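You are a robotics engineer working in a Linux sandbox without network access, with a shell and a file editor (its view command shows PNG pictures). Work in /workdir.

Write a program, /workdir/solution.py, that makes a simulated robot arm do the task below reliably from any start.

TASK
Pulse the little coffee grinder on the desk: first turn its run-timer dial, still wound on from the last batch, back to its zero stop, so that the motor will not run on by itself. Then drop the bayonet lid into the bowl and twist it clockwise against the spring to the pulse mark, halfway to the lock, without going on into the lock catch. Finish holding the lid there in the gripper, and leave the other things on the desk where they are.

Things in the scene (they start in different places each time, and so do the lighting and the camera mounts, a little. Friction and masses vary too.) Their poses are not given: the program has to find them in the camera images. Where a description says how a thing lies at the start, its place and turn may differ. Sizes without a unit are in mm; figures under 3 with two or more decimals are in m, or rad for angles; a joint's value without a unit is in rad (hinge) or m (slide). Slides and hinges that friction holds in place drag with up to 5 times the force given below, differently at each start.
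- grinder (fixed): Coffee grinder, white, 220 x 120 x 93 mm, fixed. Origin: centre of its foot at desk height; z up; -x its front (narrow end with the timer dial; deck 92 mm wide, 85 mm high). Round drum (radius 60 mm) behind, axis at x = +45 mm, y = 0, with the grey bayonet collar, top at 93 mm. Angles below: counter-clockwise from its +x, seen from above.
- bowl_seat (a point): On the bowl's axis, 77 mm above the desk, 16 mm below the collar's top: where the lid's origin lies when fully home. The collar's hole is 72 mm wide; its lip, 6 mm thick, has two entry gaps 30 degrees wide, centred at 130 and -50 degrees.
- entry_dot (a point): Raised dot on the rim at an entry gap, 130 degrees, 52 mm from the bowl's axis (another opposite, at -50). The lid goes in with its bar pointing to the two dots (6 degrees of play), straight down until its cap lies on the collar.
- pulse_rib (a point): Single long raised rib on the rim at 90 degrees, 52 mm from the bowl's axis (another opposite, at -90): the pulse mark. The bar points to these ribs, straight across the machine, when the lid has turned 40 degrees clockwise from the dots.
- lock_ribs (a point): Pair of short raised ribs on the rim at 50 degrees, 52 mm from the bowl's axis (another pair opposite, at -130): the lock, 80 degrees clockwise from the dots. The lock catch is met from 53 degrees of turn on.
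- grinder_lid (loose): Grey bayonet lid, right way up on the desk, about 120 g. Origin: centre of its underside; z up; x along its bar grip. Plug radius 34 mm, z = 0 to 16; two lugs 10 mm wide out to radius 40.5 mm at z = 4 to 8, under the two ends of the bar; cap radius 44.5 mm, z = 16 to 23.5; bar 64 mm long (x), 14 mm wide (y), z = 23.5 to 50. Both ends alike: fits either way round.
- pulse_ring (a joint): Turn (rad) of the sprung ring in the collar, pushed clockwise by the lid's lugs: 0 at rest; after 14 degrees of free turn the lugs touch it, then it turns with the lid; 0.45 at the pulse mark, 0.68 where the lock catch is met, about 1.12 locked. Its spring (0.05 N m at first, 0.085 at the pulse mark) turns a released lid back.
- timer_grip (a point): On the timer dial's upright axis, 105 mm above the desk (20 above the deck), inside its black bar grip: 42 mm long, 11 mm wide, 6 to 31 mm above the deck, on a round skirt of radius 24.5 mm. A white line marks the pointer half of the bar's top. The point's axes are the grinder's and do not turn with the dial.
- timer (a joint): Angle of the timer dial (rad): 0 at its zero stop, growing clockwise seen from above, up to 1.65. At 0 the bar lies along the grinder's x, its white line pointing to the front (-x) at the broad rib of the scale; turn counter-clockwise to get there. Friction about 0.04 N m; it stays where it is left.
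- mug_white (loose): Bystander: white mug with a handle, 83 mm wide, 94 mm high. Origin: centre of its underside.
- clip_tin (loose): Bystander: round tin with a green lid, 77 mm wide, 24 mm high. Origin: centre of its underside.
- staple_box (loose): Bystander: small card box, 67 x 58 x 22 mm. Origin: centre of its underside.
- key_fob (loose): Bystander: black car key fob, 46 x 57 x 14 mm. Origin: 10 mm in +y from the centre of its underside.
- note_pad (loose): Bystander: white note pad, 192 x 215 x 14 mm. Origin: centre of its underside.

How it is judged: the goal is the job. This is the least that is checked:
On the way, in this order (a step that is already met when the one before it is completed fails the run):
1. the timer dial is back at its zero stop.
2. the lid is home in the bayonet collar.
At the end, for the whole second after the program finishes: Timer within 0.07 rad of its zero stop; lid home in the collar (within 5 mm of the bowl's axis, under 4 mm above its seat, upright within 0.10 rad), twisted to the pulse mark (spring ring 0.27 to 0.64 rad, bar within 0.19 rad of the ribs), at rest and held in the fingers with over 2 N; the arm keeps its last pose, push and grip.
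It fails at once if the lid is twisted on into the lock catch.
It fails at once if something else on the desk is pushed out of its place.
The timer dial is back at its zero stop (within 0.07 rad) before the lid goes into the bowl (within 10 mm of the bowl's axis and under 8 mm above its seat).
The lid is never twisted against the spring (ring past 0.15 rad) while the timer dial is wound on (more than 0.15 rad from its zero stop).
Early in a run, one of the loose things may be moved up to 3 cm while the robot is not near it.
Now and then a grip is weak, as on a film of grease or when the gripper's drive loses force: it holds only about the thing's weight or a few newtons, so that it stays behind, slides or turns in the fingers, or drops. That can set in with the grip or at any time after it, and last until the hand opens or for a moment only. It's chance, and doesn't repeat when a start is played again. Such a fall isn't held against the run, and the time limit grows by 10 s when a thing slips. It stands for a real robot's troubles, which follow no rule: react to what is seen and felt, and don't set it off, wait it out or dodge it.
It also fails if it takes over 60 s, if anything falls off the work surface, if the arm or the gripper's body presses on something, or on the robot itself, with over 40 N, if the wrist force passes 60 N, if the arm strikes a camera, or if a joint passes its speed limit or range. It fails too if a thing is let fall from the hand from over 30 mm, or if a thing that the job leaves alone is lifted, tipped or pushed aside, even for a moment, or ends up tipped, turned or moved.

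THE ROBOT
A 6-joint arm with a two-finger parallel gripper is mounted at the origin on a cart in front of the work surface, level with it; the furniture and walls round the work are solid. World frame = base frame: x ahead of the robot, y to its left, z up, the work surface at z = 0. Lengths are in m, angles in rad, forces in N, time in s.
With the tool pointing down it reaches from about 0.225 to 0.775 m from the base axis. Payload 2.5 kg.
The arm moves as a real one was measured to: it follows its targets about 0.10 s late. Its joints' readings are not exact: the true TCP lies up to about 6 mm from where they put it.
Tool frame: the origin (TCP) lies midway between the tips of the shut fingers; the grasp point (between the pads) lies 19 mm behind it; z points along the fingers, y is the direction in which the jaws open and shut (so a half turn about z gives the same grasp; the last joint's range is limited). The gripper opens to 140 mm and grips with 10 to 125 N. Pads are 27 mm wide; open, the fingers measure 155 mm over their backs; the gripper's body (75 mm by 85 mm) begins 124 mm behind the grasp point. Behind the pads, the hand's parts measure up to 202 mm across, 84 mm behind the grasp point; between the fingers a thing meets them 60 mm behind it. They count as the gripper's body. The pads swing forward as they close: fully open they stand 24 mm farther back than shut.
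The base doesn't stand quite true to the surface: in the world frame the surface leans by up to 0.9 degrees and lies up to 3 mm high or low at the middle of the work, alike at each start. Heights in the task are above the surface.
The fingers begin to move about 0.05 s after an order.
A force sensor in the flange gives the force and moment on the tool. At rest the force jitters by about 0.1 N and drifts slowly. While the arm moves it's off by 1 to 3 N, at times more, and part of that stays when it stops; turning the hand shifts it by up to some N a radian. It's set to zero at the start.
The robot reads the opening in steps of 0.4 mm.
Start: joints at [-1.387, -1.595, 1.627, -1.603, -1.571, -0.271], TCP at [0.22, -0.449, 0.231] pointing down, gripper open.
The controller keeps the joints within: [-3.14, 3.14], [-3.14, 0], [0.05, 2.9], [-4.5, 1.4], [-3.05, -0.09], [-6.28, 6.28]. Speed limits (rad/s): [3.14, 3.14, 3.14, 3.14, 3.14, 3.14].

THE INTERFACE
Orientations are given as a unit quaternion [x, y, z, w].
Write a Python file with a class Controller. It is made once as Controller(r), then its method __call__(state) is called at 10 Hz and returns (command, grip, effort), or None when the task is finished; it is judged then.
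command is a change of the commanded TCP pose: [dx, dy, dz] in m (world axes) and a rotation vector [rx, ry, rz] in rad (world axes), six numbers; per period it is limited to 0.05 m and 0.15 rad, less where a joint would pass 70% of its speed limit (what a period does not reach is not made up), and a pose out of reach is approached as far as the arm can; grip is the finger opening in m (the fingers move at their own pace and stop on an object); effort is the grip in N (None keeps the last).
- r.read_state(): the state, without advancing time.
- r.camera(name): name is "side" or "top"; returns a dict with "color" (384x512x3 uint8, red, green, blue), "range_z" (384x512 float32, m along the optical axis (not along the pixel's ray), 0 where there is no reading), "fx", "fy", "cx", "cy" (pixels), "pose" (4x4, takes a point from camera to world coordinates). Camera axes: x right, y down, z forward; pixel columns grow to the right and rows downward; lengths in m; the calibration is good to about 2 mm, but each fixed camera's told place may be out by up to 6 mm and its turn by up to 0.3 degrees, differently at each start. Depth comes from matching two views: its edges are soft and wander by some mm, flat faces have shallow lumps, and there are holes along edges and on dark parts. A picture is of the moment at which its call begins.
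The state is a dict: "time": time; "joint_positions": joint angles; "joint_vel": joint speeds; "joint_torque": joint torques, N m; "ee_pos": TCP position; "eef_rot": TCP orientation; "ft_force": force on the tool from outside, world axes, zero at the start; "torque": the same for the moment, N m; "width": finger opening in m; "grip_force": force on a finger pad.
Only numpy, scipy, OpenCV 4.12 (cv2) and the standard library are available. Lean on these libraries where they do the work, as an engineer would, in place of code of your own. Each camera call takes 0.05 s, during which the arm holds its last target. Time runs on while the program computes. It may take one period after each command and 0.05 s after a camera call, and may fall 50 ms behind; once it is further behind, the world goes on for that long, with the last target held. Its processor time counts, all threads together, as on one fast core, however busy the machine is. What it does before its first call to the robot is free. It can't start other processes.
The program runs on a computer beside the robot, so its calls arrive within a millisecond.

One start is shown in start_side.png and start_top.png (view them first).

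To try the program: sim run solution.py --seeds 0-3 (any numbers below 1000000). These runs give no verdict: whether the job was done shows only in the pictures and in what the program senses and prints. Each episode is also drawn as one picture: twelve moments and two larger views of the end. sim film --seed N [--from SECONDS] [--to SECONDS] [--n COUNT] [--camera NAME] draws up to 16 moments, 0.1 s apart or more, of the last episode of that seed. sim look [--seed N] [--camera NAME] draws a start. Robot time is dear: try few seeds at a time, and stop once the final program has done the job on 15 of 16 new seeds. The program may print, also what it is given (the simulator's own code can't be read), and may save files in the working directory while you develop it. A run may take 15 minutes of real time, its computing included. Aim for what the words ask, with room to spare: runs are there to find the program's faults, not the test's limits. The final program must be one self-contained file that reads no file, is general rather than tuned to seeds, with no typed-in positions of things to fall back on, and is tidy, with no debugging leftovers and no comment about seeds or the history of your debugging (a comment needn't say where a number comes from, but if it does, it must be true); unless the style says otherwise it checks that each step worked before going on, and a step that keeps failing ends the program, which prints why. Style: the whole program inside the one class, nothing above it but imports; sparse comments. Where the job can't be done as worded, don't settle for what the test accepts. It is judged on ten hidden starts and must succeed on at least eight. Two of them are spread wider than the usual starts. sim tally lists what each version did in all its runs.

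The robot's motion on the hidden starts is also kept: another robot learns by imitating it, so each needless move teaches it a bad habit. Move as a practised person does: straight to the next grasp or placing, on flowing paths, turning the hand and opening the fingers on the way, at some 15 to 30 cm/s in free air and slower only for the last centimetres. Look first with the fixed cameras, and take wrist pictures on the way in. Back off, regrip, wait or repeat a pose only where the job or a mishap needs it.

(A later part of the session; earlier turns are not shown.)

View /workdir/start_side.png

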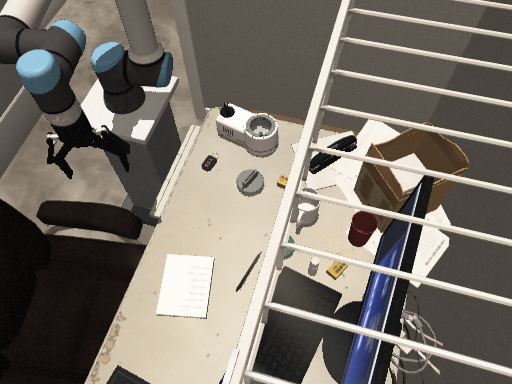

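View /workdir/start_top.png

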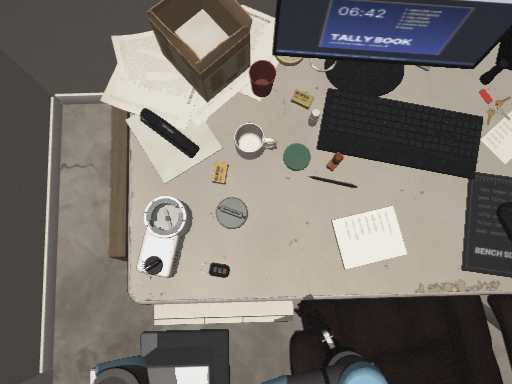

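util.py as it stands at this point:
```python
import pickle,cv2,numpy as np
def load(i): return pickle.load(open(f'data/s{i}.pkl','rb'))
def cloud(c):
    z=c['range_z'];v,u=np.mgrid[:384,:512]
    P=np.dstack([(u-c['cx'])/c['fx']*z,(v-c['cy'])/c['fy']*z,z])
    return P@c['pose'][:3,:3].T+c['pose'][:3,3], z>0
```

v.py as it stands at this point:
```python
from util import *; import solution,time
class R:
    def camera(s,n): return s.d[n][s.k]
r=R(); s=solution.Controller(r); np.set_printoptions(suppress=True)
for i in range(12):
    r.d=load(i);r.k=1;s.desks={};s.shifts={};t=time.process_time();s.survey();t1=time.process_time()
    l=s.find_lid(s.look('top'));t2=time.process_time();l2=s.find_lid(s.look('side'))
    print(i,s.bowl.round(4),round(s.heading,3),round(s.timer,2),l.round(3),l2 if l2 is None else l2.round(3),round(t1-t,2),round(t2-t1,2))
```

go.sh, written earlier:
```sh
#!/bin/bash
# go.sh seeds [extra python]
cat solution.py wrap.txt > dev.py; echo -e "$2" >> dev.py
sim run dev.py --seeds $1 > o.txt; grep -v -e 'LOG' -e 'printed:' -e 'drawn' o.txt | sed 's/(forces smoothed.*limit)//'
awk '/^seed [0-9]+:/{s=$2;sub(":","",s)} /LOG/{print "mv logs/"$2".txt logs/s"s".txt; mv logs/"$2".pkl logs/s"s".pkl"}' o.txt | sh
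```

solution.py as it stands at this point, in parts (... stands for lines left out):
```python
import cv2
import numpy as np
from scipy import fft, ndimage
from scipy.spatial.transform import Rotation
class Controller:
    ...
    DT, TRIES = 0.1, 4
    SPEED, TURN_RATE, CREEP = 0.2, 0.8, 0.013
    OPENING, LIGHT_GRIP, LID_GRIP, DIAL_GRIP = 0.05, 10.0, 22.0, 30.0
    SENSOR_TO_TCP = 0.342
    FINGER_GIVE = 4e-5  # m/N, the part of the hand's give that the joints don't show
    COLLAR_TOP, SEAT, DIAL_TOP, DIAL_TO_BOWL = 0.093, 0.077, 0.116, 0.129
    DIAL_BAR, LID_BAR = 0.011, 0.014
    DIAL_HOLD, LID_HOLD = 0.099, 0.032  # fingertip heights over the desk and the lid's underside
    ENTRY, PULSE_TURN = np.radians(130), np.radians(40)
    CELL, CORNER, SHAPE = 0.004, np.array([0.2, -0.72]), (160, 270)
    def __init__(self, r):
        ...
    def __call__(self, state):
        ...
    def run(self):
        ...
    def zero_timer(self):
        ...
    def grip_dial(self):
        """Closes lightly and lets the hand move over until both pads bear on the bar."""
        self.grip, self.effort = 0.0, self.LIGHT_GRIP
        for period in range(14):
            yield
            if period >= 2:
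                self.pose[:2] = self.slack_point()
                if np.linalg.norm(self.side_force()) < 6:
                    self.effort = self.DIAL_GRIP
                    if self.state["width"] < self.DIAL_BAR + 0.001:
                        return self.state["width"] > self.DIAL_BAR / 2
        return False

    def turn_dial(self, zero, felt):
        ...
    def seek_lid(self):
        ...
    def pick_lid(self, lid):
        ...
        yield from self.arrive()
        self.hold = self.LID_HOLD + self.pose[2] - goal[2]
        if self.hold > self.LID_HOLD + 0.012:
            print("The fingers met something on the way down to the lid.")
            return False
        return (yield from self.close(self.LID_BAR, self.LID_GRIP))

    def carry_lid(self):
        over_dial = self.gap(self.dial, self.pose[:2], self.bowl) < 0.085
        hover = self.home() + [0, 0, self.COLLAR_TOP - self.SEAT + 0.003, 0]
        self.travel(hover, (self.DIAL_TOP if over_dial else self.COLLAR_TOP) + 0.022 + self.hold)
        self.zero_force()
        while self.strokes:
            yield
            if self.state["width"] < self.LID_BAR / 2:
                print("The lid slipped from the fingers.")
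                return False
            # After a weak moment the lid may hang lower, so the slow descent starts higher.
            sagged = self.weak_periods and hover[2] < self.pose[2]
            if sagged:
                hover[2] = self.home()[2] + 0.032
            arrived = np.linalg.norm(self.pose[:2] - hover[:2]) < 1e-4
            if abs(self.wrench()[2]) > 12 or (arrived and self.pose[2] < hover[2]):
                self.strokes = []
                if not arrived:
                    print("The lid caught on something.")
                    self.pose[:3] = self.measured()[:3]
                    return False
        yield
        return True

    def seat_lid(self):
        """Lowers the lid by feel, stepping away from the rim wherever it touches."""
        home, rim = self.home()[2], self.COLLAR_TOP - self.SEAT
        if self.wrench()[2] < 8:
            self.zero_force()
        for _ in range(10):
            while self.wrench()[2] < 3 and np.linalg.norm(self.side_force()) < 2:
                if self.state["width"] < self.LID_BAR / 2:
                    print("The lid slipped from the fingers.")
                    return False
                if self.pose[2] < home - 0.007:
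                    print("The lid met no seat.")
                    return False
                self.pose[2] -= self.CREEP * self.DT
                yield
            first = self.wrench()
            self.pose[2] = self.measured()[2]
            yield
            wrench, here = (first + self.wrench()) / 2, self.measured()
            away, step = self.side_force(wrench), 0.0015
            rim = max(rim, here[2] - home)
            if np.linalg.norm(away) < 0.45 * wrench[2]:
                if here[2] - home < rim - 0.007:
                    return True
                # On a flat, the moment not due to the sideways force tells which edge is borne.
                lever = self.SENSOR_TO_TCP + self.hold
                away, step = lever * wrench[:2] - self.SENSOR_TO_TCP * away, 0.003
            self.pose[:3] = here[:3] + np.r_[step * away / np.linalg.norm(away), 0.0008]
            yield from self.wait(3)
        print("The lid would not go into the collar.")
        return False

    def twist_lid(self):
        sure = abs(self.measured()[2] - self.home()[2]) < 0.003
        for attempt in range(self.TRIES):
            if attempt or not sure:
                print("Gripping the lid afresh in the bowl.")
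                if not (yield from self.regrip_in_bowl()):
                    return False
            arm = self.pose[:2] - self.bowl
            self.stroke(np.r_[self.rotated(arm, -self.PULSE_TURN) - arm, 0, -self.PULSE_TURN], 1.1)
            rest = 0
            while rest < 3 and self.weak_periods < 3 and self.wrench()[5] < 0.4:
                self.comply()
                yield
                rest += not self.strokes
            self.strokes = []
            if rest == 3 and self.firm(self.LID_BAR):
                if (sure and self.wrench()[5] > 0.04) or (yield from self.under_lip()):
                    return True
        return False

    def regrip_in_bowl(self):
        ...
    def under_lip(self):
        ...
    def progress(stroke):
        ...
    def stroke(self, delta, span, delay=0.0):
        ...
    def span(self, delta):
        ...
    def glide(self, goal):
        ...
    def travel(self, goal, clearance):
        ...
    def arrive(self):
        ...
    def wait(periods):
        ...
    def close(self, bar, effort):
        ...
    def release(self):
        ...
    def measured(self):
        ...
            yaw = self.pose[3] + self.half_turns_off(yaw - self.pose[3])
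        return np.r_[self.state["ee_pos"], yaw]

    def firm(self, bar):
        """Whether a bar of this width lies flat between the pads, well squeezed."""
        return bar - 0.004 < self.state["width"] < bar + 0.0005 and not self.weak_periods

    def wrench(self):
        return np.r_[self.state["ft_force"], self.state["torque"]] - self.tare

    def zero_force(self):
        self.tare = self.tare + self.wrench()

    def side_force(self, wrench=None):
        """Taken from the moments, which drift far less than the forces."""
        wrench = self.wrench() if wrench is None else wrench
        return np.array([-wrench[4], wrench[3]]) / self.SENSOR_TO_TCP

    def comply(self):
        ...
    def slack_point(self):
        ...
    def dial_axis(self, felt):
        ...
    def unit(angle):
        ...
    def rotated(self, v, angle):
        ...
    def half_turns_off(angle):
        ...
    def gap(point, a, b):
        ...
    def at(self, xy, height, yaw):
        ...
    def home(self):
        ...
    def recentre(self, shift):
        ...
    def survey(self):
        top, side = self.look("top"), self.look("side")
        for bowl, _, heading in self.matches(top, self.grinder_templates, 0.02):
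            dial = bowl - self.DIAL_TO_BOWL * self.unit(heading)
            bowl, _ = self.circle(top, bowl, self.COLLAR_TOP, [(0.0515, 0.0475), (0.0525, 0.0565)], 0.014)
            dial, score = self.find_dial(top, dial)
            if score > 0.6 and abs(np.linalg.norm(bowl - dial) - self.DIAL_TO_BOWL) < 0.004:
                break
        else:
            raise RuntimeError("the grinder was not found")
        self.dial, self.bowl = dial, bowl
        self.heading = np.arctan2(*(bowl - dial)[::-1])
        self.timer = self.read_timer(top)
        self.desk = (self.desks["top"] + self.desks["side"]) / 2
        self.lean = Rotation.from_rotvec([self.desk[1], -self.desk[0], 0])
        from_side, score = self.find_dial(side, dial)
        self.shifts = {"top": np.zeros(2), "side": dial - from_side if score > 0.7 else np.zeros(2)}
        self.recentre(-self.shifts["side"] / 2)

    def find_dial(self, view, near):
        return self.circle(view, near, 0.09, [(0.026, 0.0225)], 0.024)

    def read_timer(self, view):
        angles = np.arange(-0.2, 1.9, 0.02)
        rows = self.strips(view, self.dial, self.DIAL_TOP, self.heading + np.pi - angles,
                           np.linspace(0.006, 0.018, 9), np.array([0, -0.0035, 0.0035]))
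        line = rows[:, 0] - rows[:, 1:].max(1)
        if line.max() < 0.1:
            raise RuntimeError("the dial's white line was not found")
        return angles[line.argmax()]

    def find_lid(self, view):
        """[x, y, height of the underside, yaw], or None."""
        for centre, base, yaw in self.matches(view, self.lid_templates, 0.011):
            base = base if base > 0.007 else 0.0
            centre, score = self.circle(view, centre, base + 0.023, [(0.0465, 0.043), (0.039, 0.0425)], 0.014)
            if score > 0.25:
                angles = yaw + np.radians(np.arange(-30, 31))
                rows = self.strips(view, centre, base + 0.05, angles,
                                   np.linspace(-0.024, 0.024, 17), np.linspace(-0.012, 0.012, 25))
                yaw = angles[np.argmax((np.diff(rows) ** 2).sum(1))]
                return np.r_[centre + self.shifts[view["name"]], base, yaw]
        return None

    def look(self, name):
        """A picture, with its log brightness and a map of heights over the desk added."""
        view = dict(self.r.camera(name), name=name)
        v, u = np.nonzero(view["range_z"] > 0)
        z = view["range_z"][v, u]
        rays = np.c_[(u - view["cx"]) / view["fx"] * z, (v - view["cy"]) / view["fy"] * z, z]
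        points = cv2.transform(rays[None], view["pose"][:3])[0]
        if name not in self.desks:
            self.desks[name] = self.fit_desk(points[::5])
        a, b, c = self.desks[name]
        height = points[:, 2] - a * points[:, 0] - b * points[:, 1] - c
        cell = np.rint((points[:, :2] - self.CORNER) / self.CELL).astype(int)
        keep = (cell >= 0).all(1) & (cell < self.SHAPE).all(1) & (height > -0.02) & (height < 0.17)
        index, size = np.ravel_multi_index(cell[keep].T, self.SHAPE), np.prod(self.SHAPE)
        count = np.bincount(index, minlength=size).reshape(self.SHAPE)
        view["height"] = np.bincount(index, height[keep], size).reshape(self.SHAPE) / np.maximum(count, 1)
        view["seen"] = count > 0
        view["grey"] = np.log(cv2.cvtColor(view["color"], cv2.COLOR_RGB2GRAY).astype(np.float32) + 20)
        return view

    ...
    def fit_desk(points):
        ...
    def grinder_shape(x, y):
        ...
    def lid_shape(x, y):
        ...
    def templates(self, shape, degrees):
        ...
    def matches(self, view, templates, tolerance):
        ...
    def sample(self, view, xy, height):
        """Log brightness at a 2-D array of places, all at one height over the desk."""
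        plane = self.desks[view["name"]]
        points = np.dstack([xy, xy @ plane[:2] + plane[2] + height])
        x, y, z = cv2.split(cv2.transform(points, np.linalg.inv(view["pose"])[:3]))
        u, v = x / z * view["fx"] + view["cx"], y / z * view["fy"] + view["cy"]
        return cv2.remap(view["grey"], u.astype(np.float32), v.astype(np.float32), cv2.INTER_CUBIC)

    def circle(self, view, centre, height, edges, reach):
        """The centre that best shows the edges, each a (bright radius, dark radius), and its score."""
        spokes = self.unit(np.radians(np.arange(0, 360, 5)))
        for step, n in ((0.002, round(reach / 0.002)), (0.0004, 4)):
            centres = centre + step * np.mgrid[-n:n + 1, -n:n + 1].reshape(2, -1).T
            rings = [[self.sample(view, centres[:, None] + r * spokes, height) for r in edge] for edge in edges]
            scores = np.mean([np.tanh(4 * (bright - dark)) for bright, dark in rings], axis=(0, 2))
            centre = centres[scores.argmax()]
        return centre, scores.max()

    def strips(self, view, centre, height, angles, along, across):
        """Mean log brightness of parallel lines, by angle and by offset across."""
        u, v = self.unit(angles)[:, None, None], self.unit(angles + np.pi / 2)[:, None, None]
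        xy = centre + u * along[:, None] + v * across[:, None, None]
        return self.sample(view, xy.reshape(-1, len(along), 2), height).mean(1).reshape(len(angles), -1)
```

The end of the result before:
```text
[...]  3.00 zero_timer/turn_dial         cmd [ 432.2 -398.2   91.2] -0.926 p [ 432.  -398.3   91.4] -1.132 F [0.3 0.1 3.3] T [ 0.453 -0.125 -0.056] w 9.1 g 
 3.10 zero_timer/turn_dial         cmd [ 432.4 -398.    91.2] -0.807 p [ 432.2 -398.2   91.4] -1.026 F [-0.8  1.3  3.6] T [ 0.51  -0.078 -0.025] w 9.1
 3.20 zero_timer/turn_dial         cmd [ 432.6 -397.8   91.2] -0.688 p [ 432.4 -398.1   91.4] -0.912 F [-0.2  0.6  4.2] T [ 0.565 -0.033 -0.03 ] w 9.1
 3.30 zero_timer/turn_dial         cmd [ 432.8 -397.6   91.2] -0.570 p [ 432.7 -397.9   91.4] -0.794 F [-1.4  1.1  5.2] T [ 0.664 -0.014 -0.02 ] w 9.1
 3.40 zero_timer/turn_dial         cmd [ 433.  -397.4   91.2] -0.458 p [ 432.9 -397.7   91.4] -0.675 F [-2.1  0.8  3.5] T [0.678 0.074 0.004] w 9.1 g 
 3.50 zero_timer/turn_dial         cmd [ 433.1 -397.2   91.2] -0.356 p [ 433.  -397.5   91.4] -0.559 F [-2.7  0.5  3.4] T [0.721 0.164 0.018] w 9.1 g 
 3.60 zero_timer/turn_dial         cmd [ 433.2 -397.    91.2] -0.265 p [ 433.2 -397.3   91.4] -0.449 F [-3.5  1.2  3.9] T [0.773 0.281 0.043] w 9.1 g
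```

```bash
cd /workdir; cat > v.py <<'E'
from util import *; import solution,sys
s=solution.Controller(None); ims=[]
for i in map(int,sys.argv[1:]):
    vs,s.desks,s.shifts=pickle.load(open(f'logs/s{i}.pkl','rb'));v=vs[2]
    l=s.find_lid(v); c=l[:2]-s.shifts[v['name']]
    g=np.linspace(.07,-.07,420);X,Y=np.meshgrid(g,g,indexing='ij')
    m=np.exp(s.sample(v,c+np.dstack([X,Y]),.023))-20; m=cv2.cvtColor(m.clip(0,255).astype('u1'),cv2.COLOR_GRAY2BGR)
    cv2.circle(m,(210,210),134,(0,0,255),1); cv2.circle(m,(210,210),2,(0,0,255),1); ims.append(m)
cv2.imwrite('pics/z.png',np.hstack(ims))
E
python3 v.py 2 4 5 0; grep -E 'grip_dial|turn_dial|close' logs/s2.txt | cut -c1-6,35-
```

View /workdir/pics/z.png

```text
 3.36  cmd [436.8 -11.4 101.7] -1.386 p [436.8 -11.4 101.7] -1.386 F [0. 0. 0.] T [0. 0. 0.] w 49.9 g 0.0
 3.46  cmd [436.8 -11.4 101.7] -1.386 p [436.8 -11.4 101.7] -1.386 F [ 0.1 -0.1 -0.2] T [ 0.009 -0.012 -0.007] w 40.1 g 0.0
 3.56  cmd [436.8 -11.4 101.7] -1.386 p [435.9 -11.6 101.7] -1.386 F [-20.    0.1  20.3] T [0.001 6.852 0.003] w 20.4 g 9.5
 3.66  cmd [430.6 -12.5 101.7] -1.386 p [435.4 -11.7 101.7] -1.386 F [-18.9  -0.2  17.6] T [-0.134  6.594  0.   ] w 19.3 g 9.5
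 3.76  cmd [430.4 -12.5 101.7] -1.386 p [433.7 -12.  101.7] -1.386 F [-19.    0.4  18.5] T [-0.029  6.544  0.006] w 16.3 g 9.5
 3.86  cmd [430.3 -12.5 101.7] -1.386 p [430.6 -12.5 101.9] -1.386 F [-6.  -0.1  5.2] T [-0.06   2.079 -0.014] w 10.6 g 10.2
 3.96  cmd [430.4 -12.5 101.7] -1.370 p [430.4 -12.5 101.9] -1.386 F [-1.3  0.4  2.4] T [ 0.05   0.512 -0.008] w 10.6 g 10.2
 4.06  cmd [430.3 -12.5 101.7] -1.327 p [430.4 -12.5 102. ] -1.382 F [-1.5  0.9  5.4] T [ 0.275  0.839 -0.156] w 9.1 g 36.2
 4.16  cmd [430.3 -12.5 101.7] -1.259 p [430.4 -12.5 102. ] -1.361 F [-3.2  1.2  6.3] T [ 0.333  0.946 -0.135] w 9.1 g 36.3
 4.26  cmd [430.2 -12.5 101.7] -1.172 p [430.4 -12.5 102. ] -1.314 F [-1.9  1.   6.3] T [ 0.304  1.056 -0.161] w 9.1 g 36.3
 4.36  cmd [430.1 -12.5 101.7] -1.070 p [430.3 -12.6 102. ] -1.246 F [-3.4  1.   6.3] T [ 0.299  1.154 -0.168] w 9.1 g 36.3
 4.46  cmd [429.9 -12.6 101.7] -0.958 p [430.2 -12.6 102. ] -1.158 F [-3.3  1.8  6.9] T [ 0.28   1.208 -0.163] w 9.1 g 36.3
 4.56  cmd [429.8 -12.6 101.7] -0.840 p [430.  -12.6 102. ] -1.056 F [-2.4  1.6  6.4] T [ 0.285  1.234 -0.171] w 9.1 g 36.3
 4.66  cmd [429.6 -12.7 101.7] -0.720 p [429.9 -12.7 102. ] -0.944 F [-2.9  1.4  7.1] T [ 0.25   1.223 -0.162] w 9.1 g 36.3
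 4.76  cmd [429.5 -12.8 101.7] -0.603 p [429.8 -12.7 102. ] -0.826 F [-2.4  1.6  6.5] T [ 0.22   1.202 -0.171] w 9.1 g 36.3
 4.86  cmd [429.4 -12.9 101.7] -0.494 p [429.6 -12.8 102. ] -0.708 F [-1.9  1.5  5.7] T [ 0.194  1.184 -0.171] w 9.1 g 36.3
 4.96  cmd [429.3 -13.  101.7] -0.396 p [429.5 -12.9 102. ] -0.593 F [-3.   1.5  5.6] T [ 0.169  1.145 -0.174] w 9.1 g 36.3
 5.06  cmd [429.2 -13.2 101.7] -0.315 p [429.4 -13.1 102. ] -0.485 F [-2.5  1.7  5.6] T [ 0.152  1.088 -0.172] w 9.1 g 36.2
 5.16  cmd [429.2 -13.3 101.7] -0.254 p [429.3 -13.2 102. ] -0.390 F [-2.3  1.8  6. ] T [ 0.152  1.009 -0.149] w 9.1 g 36.2
 5.26  cmd [429.1 -13.3 101.7] -0.219 p [429.3 -13.3 102. ] -0.312 F [-1.4  2.4  5.9] T [ 0.195  0.927 -0.169] w 9.1 g 36.2
 5.36  cmd [429.1 -13.4 101.7] -0.211 p [429.2 -13.3 102. ] -0.255 F [-1.9  2.7  5.5] T [ 0.228  0.88  -0.17 ] w 9.1 g 36.2
 5.46  cmd [429.1 -13.4 101.7] -0.211 p [429.2 -13.4 102. ] -0.223 F [-1.6  2.7  5.3] T [ 0.259  0.811 -0.185] w 9.1 g 36.2
 8.41  cmd [ 566.8 -342.9   31.1] 0.436 p [ 566.8 -342.9   31.1] 0.436 F [-0.7  3.4 -0.2] T [ 0.001 -0.029 -0.018] w 49.9 g 0.0
 8.51  cmd [ 566.8 -342.9   31.1] 0.436 p [ 566.8 -342.9   31.1] 0.436 F [-0.9  3.3 -0.6] T [-0.019 -0.034 -0.009] w 40.1 g 0.0
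 8.61  cmd [ 566.8 -342.9   31.1] 0.436 p [ 566.8 -342.9   31.1] 0.436 F [-1.1  3.7 -0.7] T [ 0.063  0.036 -0.011] w 15.1 g 0.0
```

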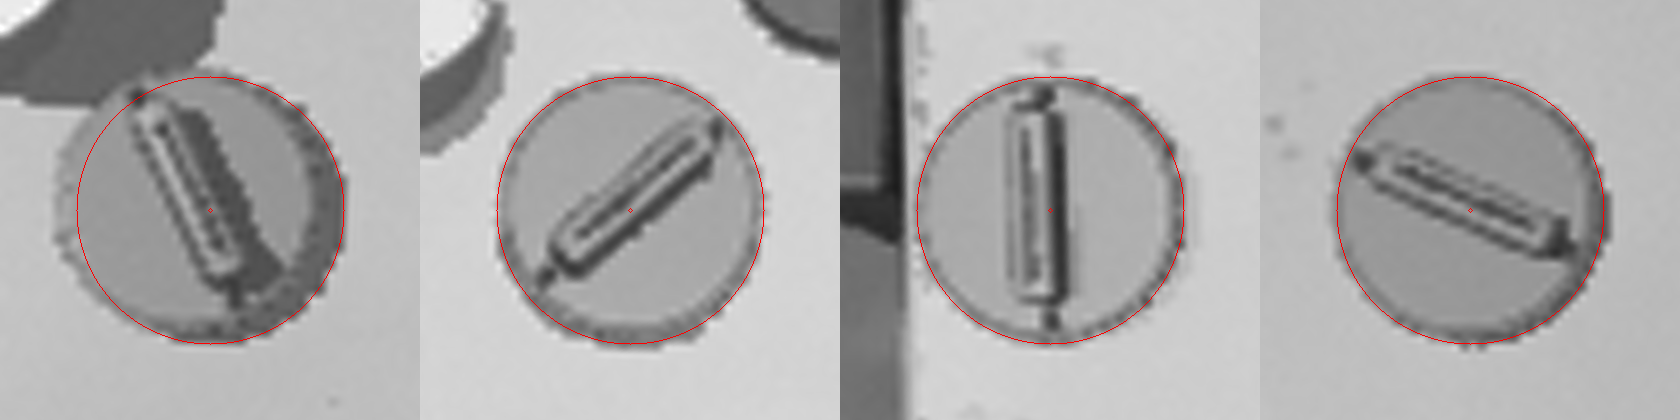

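```bash
cd /workdir; cat > v.py <<'E'
from util import *; import solution,sys
class R:
    def camera(s,n): return s.d[n][0]
r=R(); s=solution.Controller(r); np.set_printoptions(suppress=True,linewidth=200)
spokes=s.unit(np.radians(np.arange(0,360,5)))
def fit(v,c,mode):
    v=dict(v,grey=np.log(v['color'].astype('f4')+20))
    for step,n in ((.0015,7),(.0004,4)):
        cs=c+step*np.mgrid[-n:n+1,-n:n+1].reshape(2,-1).T
        a,b,e,o=[s.sample(v,cs[:,None]+q*spokes,.023) for q in(.035,.0385,.0425,.0465)]
        d=lambda p,q:np.tanh(mode[0]*np.linalg.norm(p-q,axis=-1))
        sc=(d(b,e)+mode[1]*d(e,o)-mode[2]*d(a,b)).mean(1); c=cs[sc.argmax()]
    return c,sc.max()
M=[(4,1,1),(4,.5,1),(6,0,1),(8,.5,1.5)]
def cases():
    for i in range(12):
        r.d=load(i);s.desks={};s.shifts={};s.survey();yield i,s.look('top'),s.look('side')
    for i in range(8):
        vs,s.desks,s.shifts=pickle.load(open(f'logs/s{i}.pkl','rb'));yield i,vs[2],None
ims=[]
for i,v,w in cases():
    ms=list(s.matches(v,s.lid_templates,.011));c0=ms[0][0];old=s.find_lid(v)[:2]-s.shifts['top']
    f=[fit(v,c0,m) for m in M];c=f[1][0]
    txt='%2d old %s dep %s'%(i,((old-c)*1e3).round(1),((c0-c)*1e3).round(1))+''.join(' %s %.2f'%(((a-c)*1e3).round(1),b) for a,b in f)+' false %s'%np.round([fit(v,m[0],M[1])[1] for m in ms[1:]],2)
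    if w is not None:
        mw=list(s.matches(w,s.lid_templates,.011))
        if mw: cw,sw=fit(w,mw[0][0],M[1]);txt+=' side %s %.2f'%(((cw+s.shifts['side']-c-s.shifts['top'])*1e3).round(1),sw)
    print(txt)
    g=np.linspace(.06,-.06,300);X,Y=np.meshgrid(g,g,indexing='ij')
    m=s.sample(dict(v,grey=v['color']),c+np.dstack([X,Y]),.023)[...,::-1].copy()
    cv2.circle(m,(150,150),113,(0,0,255),1); ims.append(m)
cv2.imwrite('pics/z.png',np.vstack([np.hstack(ims[k:k+5]) for k in range(0,20,5)]))
E
python3 v.py
```

View /workdir/pics/z.png

```text
 0 old [-0.8 -1.3] dep [-0.4  2.3] [0. 0.] 1.48 [0. 0.] 1.04 [0. 0.] 0.65 [0. 0.] 0.97 false [0.32 0.32 0.35 0.34] side [-1.6  1.5] 0.91
 1 old [-1.8 -0.5] dep [2.2 1.9] [0. 0.] 1.37 [0. 0.] 0.94 [ 0.  -0.4] 0.60 [0. 0.] 0.97 false [0.41 0.37 0.31 0.31] side [-0.2  3.3] 0.76
 2 old [-1.6 -1.9] dep [ 0.4 -1.9] [-0.3  0. ] 1.26 [0. 0.] 0.85 [0.  1.5] 0.49 [-0.4  0.8] 0.77 false [0.35 0.78 0.35 0.4 ] side [1.6 0.9] 0.52
 3 old [-0.8 -0.3] dep [0.  4.1] [ 0.  -0.4] 1.59 [0. 0.] 1.13 [0. 0.] 0.63 [0. 0.] 0.85 false [0.42 0.31 0.31 0.39] side [-0.4  2.4] 0.90
 4 old [-0.8  0.1] dep [0.  4.1] [0. 0.] 1.51 [0. 0.] 1.06 [0.4 0. ] 0.62 [0. 0.] 0.90 false [0.34 0.48 0.31 0.36] side [ 2.5 -1.3] 0.93
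 5 old [-0.3 -0.2] dep [-1.1  3. ] [ 0.  -0.4] 1.64 [0. 0.] 1.17 [-0.4  0. ] 0.70 [-0.4  0. ] 1.00 false [0.51 0.36 0.63 0.36] side [-1.5  1.8] 0.76
 6 old [-0.8  0.2] dep [5.6 3. ] [-0.4  0. ] 1.50 [0. 0.] 1.10 [0. 0.] 0.73 [0. 0.] 1.00 false [0.63 0.27 0.33 0.33] side [ 0.1 -2.5] 0.86
 7 old [-0.7 -0.7] dep [-1.1 -2.3] [0. 0.] 1.55 [0. 0.] 1.11 [0.  0.3] 0.67 [0. 0.] 0.98 false [0.42 0.38 0.38 0.42] side [-1.6 -2.4] 0.85
 8 old [-0.2 -0.1] dep [2.6 1.1] [0. 0.] 1.65 [0. 0.] 1.19 [0. 0.] 0.67 [0. 0.] 0.91 false [0.35 0.47 0.4  0.38] side [ 0.2 -0.6] 0.87
 9 old [-1.5 -0.6] dep [-2.3  2.6] [-0.1  0. ] 1.45 [0. 0.] 1.05 [0. 0.] 0.61 [ 0.3 -0.4] 0.79 false [0.53 0.33 0.33 0.46] side [-2.1  2.2] 0.80
10 old [-0.4  0.6] dep [-0.8 -2.6] [0.  0.1] 1.32 [0. 0.] 0.97 [ 0.4 -0.3] 0.60 [ 0.4 -0.3] 0.79 false [0.31 0.41 0.46 0.38] side [ 1.4 -4.2] 0.71
11 old [-0.2 -0.2] dep [3.4 9. ] [0. 0.] 1.34 [0. 0.] 0.90 [1.5 2.3] 0.59 [1.9 1.9] 0.89 false [0.45 0.38 0.52 0.35] side [1.6 1.4] 0.68
 0 old [-0.5 -0.9] dep [ 1.1 -4.5] [0. 0.] 1.46 [0. 0.] 1.02 [0. 0.] 0.63 [0. 0.] 0.95 false [0.43 0.3  0.45 0.45]
 1 old [-1.4 -0.4] dep [3.8 0. ] [0.8 0. ] 1.32 [0. 0.] 0.90 [0. 0.] 0.57 [0. 0.] 0.91 false [0.31 0.31 0.35 0.33]
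 2 old [-3.8 -8.9] dep [-2.2 -4.5] [0. 0.] 1.32 [0. 0.] 0.91 [0.4 0.8] 0.54 [ 0.  -0.8] 0.82 false [0.29 0.48 0.39 0.39]
 3 old [-0.4 -0.3] dep [-0.4  4.5] [0. 0.] 1.60 [0. 0.] 1.15 [0.4 0. ] 0.66 [0.4 0. ] 0.91 false [0.34 0.38 0.3  0.39]
 4 old [-0.9  0.2] dep [ 2.3 -3.4] [0.1 0. ] 1.50 [0. 0.] 1.06 [ 0.4 -0.4] 0.66 [ 0.4 -0.4] 0.96 false [0.49 0.48 0.41 0.33]
 5 old [-0.1 -0.2] dep [1.1 3.4] [0. 0.] 1.64 [0. 0.] 1.18 [0. 0.] 0.72 [-0.4  0. ] 1.04 false [0.42 0.51 0.62 0.34]
 6 old [-0.5 -0.1] dep [2.3 1.5] [-0.3  0. ] 1.46 [0. 0.] 1.07 [0.4 0. ] 0.70 [0.4 0. ] 0.97 false [0.23 0.42 0.19 0.2 ]
 7 old [-0.5 -0.1] dep [0.7 1.5] [-0.4  0. ] 1.61 [0. 0.] 1.14 [-0.1  0. ] 0.68 [0. 0.] 0.99 false [0.36 0.37 0.43 0.43]
```

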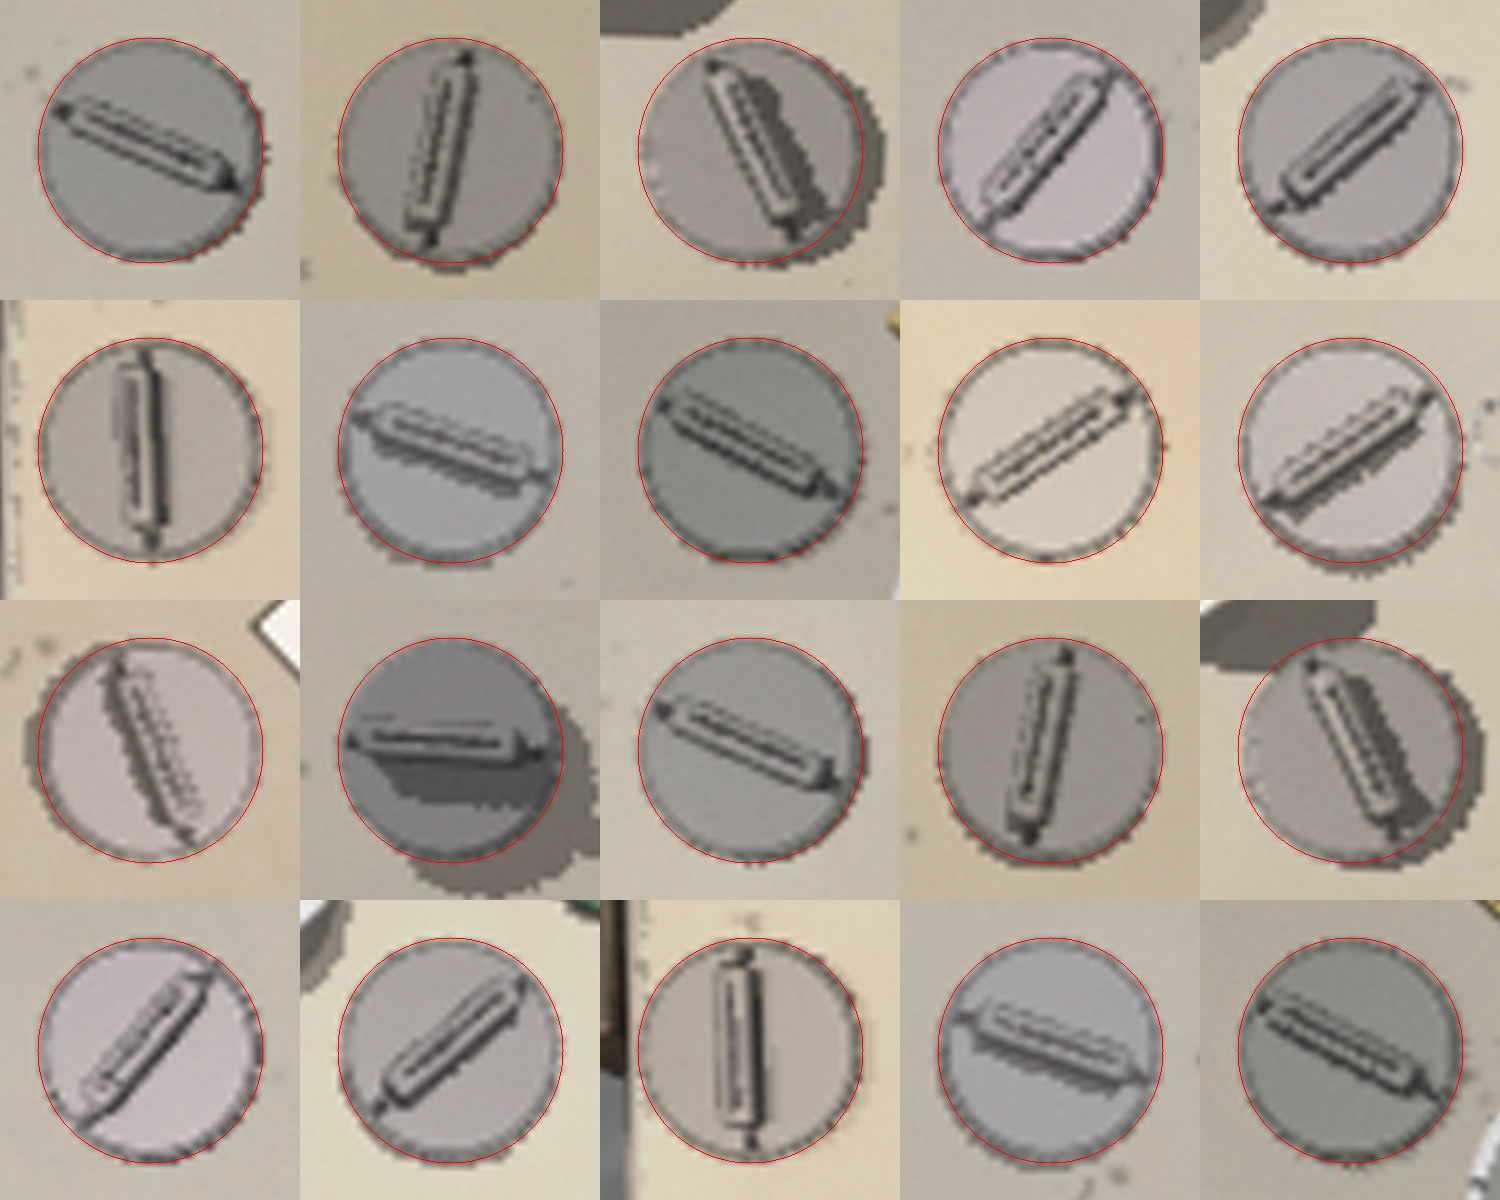

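```bash
cd /workdir; python3 - <<'E'
t=open('solution.py').read()
def rep(a,b):
    global t
    assert t.count(a)==1,a
    t=t.replace(a,b)
def between(a,b,new):
    global t
    i=t.index(a);j=t.index(b,i);t=t[:i]+new+t[j:]
between("    def carry_lid","    def twist_lid",'''    def carry_lid(self):
        over_dial = self.gap(self.dial, self.pose[:2], self.bowl) < 0.085
        hover = self.home() + [0, 0, self.COLLAR_TOP - self.SEAT + 0.004, 0]
        self.travel(hover, (self.DIAL_TOP if over_dial else self.COLLAR_TOP) + 0.022 + self.hold)
        self.zero_force()
        may_hang_low = False
        while self.strokes:
            yield
            if self.lid_lost():
                return False
            may_hang_low |= self.weak_periods > 0
            over_bowl = np.linalg.norm(self.pose[:2] - self.bowl) < 1e-4
            if self.wrench()[2] < -12 or self.wrench()[2] > 8:
                self.strokes = []
                self.pose[2] = self.measured()[2]
                if not over_bowl:
                    print("The lid caught on something.")
                return over_bowl
            if over_bowl and may_hang_low and self.pose[2] < hover[2] + 0.012:
                self.strokes = []
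        yield
        self.zero_force()
        return True

    def seat_lid(self):
        """Lowers the lid by feel, stepping away from the rim wherever it touches."""
        home, rim = self.home()[2], self.COLLAR_TOP - self.SEAT
        free = [np.zeros(6)]
        for _ in range(10):
            while self.wrench()[2] < 3.5 and np.linalg.norm(self.side_force(self.wrench())) < 2:
                if self.lid_lost():
                    return False
                if self.pose[2] < home - 0.008:
                    print("The lid met no seat.")
                    return False
                free.append(self.wrench())
                self.pose[2] -= self.CREEP * self.DT
                yield
            first = self.wrench()
            self.pose[2] = self.measured()[2]
            yield
            touch, here = (first + self.wrench()) / 2 - np.mean(free[-3:], axis=0), self.measured()
            away, step = self.side_force(touch), 0.0015
            rim = max(rim, here[2] - home)
            if np.linalg.norm(away) < 0.45 * touch[2]:
                if here[2] - home < rim - 0.007:
                    return True
                # On a flat, the moment that the sideways force doesn't explain shows which edge bears.
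                away, step = (self.SENSOR_TO_TCP + self.hold) * touch[:2] - self.SENSOR_TO_TCP * away, 0.003
            self.pose[:3] = here[:3] + np.r_[step * away / np.linalg.norm(away), 0.0008]
            yield from self.wait(3)
        print("The lid would not go into the collar.")
        return False

''')
rep("self.home()[2]) < 0.003","self.home()[2]) < 0.0045")
rep('''    def wrench(self):''','''    def lid_lost(self):
        lost = self.state["width"] < self.LID_BAR / 2
        if lost:
            print("The lid slipped from the fingers.")
        return lost

    def wrench(self):''')
rep('''self, wrench=None):''','''self, wrench):''')
rep('''        wrench = self.wrench() if wrench is None else wrench\n''','')
t=t.replace("self.side_force()","self.side_force(self.wrench())")
rep('''            bowl, _ = self.circle(top, bowl, self.COLLAR_TOP, [(0.0515, 0.0475), (0.0525, 0.0565)], 0.014)
''','''            bowl, _ = self.find_collar(top, bowl)
''')
between("    def find_dial","    def read_timer",'''    def find_collar(self, view, near):
        def white_ring(inside, ring, outside):
            return self.brighter(ring, inside) + self.brighter(ring, outside)
        return self.circle(view, near, self.COLLAR_TOP, (0.0478, 0.052, 0.0562), white_ring, 0.014)

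    def find_dial(self, view, near):
        return self.circle(view, near, 0.09, (0.026, 0.0225), self.brighter, 0.024)

    def find_cap(self, view, near, base):
        """Looks for an even top inside a bevel of another shade, which cast shadows don't mimic."""
        def bevel(top, brink, slope, outside):
            return self.differs(brink, slope) + self.differs(slope, outside) / 2 - self.differs(top, brink)
        return self.circle(view, near, base + 0.023, (0.035, 0.0385, 0.0425, 0.0465), bevel, 0.014)

    @staticmethod
    def brighter(a, b):
        return np.tanh(4 * (a - b).mean(-1))

    @staticmethod
    def differs(a, b):
        return np.tanh(4 * np.linalg.norm(a - b, axis=-1))

''')
rep("self.lid_templates, 0.011)","self.lid_templates, 0.008)")
rep('''self.circle(view, centre, base + 0.023, [(0.0465, 0.043), (0.039, 0.0425)], 0.014)
            if score > 0.25:''','''self.find_cap(view, centre, base)
            if score > 0.65:''')
rep("with its log brightness and a map","with its log colour and a map")
rep('''view["grey"] = np.log(cv2.cvtColor(view["color"], cv2.COLOR_RGB2GRAY).astype(np.float32) + 20)''','''view["shade"] = np.log(view["color"].astype(np.float32) + 20)''')
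rep('view["grey"], u','view["shade"], u')
rep('"""Log brightness at a 2-D','"""Log colour at a 2-D')
between("    def circle","    def strips",'''    def circle(self, view, centre, height, radii, rate, reach):
        """The centre whose rings of colour, at the given radii, are rated best, and that score."""
        spokes = self.unit(np.radians(np.arange(0, 360, 5)))
        for step, n in ((0.002, round(reach / 0.002)), (0.0004, 4)):
            centres = centre + step * np.mgrid[-n:n + 1, -n:n + 1].reshape(2, -1).T
            scores = rate(*[self.sample(view, centres[:, None] + r * spokes, height) for r in radii]).mean(1)
            centre = centres[scores.argmax()]
        return centre, scores.max()

''')
rep("height).mean(1).reshape(len(angles), -1)","height).mean((1, 2)).reshape(len(angles), -1)")
open('solution.py','w').write(t)
t=open('wrap.txt').read()
between("            print('tug'","            while s.wr","            s.glide(np.r_[s.pose[:3],s.home()[3]]); yield from s.arrive(); s.grip=.022; yield from s.wait(4); s.zero_force()\n")
open('wrap.txt','w').write(t)
E
cat > v.py <<'E'
from util import *; import solution,time
class R:
    def camera(s,n): return s.d[n][s.k]
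r=R(); s=solution.Controller(r); np.set_printoptions(suppress=True)
for i in range(12):
    r.d=load(i);r.k=1;s.desks={};s.shifts={};t=time.process_time();s.survey();t1=time.process_time()
    v=s.look('top');l=s.find_lid(v);t2=time.process_time();w=s.look('side');l2=s.find_lid(w)
    print(i,s.bowl.round(4),round(1e3*np.linalg.norm(s.bowl-s.dial),1),round(s.heading,3),round(s.timer,2),l.round(3),l2 if l2 is None else l2.round(3),round(t1-t,2),round(t2-t1,2),
      [[(round(m[1],3),round(float(s.find_cap(x,m[0],m[1] if m[1]>.007 else 0)[1]),2)) for m in s.matches(x,s.lid_templates,.008)] for x in(v,w)])
E
python3 v.py;  ./go.sh 2,8,9,10 "Controller.TOUCH=True"
```

```text
0 [ 0.5492 -0.0822] 130.0 -0.294 1.34 [ 0.53  -0.223  0.     1.152] [ 0.528 -0.221  0.     1.134] 0.16 0.05 [[(-0.0, 1.03), (-0.007, 0.3)], [(0.0, 0.91), (-0.004, 0.45)]]
1 [ 0.589  -0.2474] 130.3 0.268 0.66 [ 0.537 -0.052  0.     2.95 ] [ 0.537 -0.049  0.     2.932] 0.18 0.06 [[(0.0, 0.95), (0.059, 0.51), (-0.007, 0.39)], [(0.0, 0.76), (-0.009, 0.43), (0.059, 0.38)]]
2 [ 0.5622 -0.043 ] 129.4 -0.247 1.12 [ 0.562 -0.342  0.     0.454] None 0.18 0.06 [[(-0.001, 0.84), (-0.01, 0.79)], [(-0.001, 0.53), (-0.007, 0.5)]]
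3 [ 0.5882 -0.3024] 129.2 0.056 0.78 [ 0.538 -0.14   0.     2.443] [ 0.538 -0.137  0.     2.443] 0.15 0.06 [[(0.001, 1.14)], [(0.0, 0.91), (0.053, 0.47)]]
4 [ 0.5958 -0.0836] 129.2 -0.248 1.12 [ 0.621 -0.35   0.     2.269] [ 0.624 -0.352  0.     2.286] 0.15 0.05 [[(-0.002, 1.05)], [(-0.002, 0.93), (0.06, 0.39)]]
5 [ 0.5582 -0.4162] 129.4 -0.133 1.34 [ 0.463 -0.003  0.     0.035] [ 0.462 -0.002  0.     0.017] 0.14 0.05 [[(-0.001, 1.17), (-0.009, 0.49)], [(0.062, 0.35), (-0.0, 0.76)]]
6 [ 0.5602 -0.0736] 129.8 -0.074 0.8 [ 0.509 -0.376  0.     1.239] [ 0.51  -0.378  0.     1.239] 0.16 0.05 [[(-0.002, 1.1), (-0.01, 0.22)], [(0.0, 0.86), (0.056, 0.41)]]
7 [ 0.5006 -0.2348] 130.3 -0.16 1.02 [ 0.583 -0.118  0.     1.082] [ 0.583 -0.12   0.     1.082] 0.15 0.07 [[(-0.001, 1.1), (-0.008, 0.35)], [(0.002, 0.83), (0.058, 0.36)]]
8 [ 0.5364 -0.1148] 129.8 0.173 1.04 [ 0.438 -0.272  0.     2.164] [ 0.438 -0.272  0.     2.164] 0.14 0.06 [[(0.0, 1.19), (-0.008, 0.34), (-0.01, 0.45)], [(-0.0, 0.87), (-0.008, 0.37), (-0.005, 0.35)]]
9 [ 0.518 -0.385] 129.7 0.167 1.0 [ 0.449 -0.171  0.     2.182] [ 0.447 -0.169  0.     2.164] 0.13 0.06 [[(0.0, 1.04), (-0.009, 0.35), (-0.005, 0.32), (-0.006, 0.5), (-0.006, 0.45)], [(0.002, 0.79), (0.061, 0.37)]]
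10 [ 0.5712 -0.0574] 129.7 -0.218 1.34 [ 0.434 -0.442  0.     0.384] [ 0.435 -0.445  0.     0.367] 0.14 0.06 [[(-0.001, 0.97), (-0.01, 0.46), (-0.008, 0.32)], [(0.003, 0.71), (0.058, 0.36), (-0.009, 0.35)]]
11 [ 0.51   -0.2826] 129.9 -0.211 0.7 [ 0.53  -0.07   0.     1.501] [ 0.532 -0.069  0.     1.518] 0.15 0.06 [[(0.0, 0.9), (-0.008, 0.49), (-0.008, 0.33), (-0.01, 0.3)], [(0.001, 0.7), (0.058, 0.43)]]
seed 2: ran (20.71 s, 0.06 s of it while the program computed)
  peaks : {'wrist_N': 27.01, 'joint_speed': 0.38}
    shift [-1.4  3.8] dial [436.8 -11.4] bowl [562.2 -43. ] heading -0.247 timer 1.14
    shift [-6.2 -2.3] dial [430.6 -13.7] bowl [556.  -45.3] heading -0.247 timer 1.14
    t 5.6 lid top [ 570.8 -334.1    0.    26. ]
    t 12.8 seated at [ 0.2 -0.1  5.2]
    Gripping the lid afresh in the bowl.
    t 16.4 end Tz -0.020 w 12.5 g 23.6 dz 0.6 bar 0.000
    tips were over cap by 12.6
    The timer is at zero and the lid is held at the pulse mark.
seed 8: ran (17.0 s, 0.15 s of it while the program computed)
  peaks : {'wrist_N': 19.64, 'joint_speed': 0.37}
    shift [ 0.8 -2.2] dial [ 408.6 -137. ] bowl [ 536.4 -114.6] heading 0.173 timer 1.04
    shift [-1.6  7.7] dial [ 407.  -129.3] bowl [ 534.8 -106.9] heading 0.173 timer 1.04
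    t 4.8 lid top [ 452.  -260.9    0.   124. ]
    t 11.3 seated at [ 0.5 -0.2 -0.5]
    t 12.6 end Tz 0.177 w 12.5 g 23.9 dz -0.3 bar 0.001
    tips were over cap by 14.6
    The timer is at zero and the lid is held at the pulse mark.
seed 9: ran (16.55 s, 0.1 s of it while the program computed)
  peaks : {'wrist_N': 9.65, 'joint_speed': 0.52}
    shift [-5.2 -0.6] dial [ 390.2 -406.6] bowl [ 518.  -385.4] heading 0.164 timer 1.00
    shift [-1.3  0.5] dial [ 388.9 -406.1] bowl [ 516.7 -384.9] heading 0.164 timer 1.00
    t 3.7 lid top [ 466.3 -163.3    0.   124. ]
    t 10.8 seated at [ 1.5 -1.5 -0.7]
    t 12.2 end Tz 0.121 w 12.5 g 24.2 dz -0.6 bar 0.001
    tips were over cap by 14.5
    The timer is at zero and the lid is held at the pulse mark.
seed 10: ran (24.53 s, 0.13 s of it while the program computed)
  peaks : {'wrist_N': 9.47, 'joint_speed': 0.47}
    shift [-2.2  4.2] dial [444.8 -29.4] bowl [571.4 -57. ] heading -0.215 timer 1.34
    shift [-0.7 -3. ] dial [444.  -32.4] bowl [570.7 -60. ] heading -0.215 timer 1.34
    t 5.6 lid top [ 440.3 -464.8    0.    22. ]
    The lid slipped from the fingers.
    t 10.8 lid top None
    t 10.8 lid side None
    t 12.2 lid top [ 422.3 -463.2    0.    19. ]
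    t 19.0 seated at [ 0.1  0.3 -2.5]
    t 20.3 end Tz 0.080 w 12.9 g 23.6 dz -2.1 bar 0.001
    tips were over cap by 14.3
    The timer is at zero and the lid is held at the pulse mark.
4 run
```

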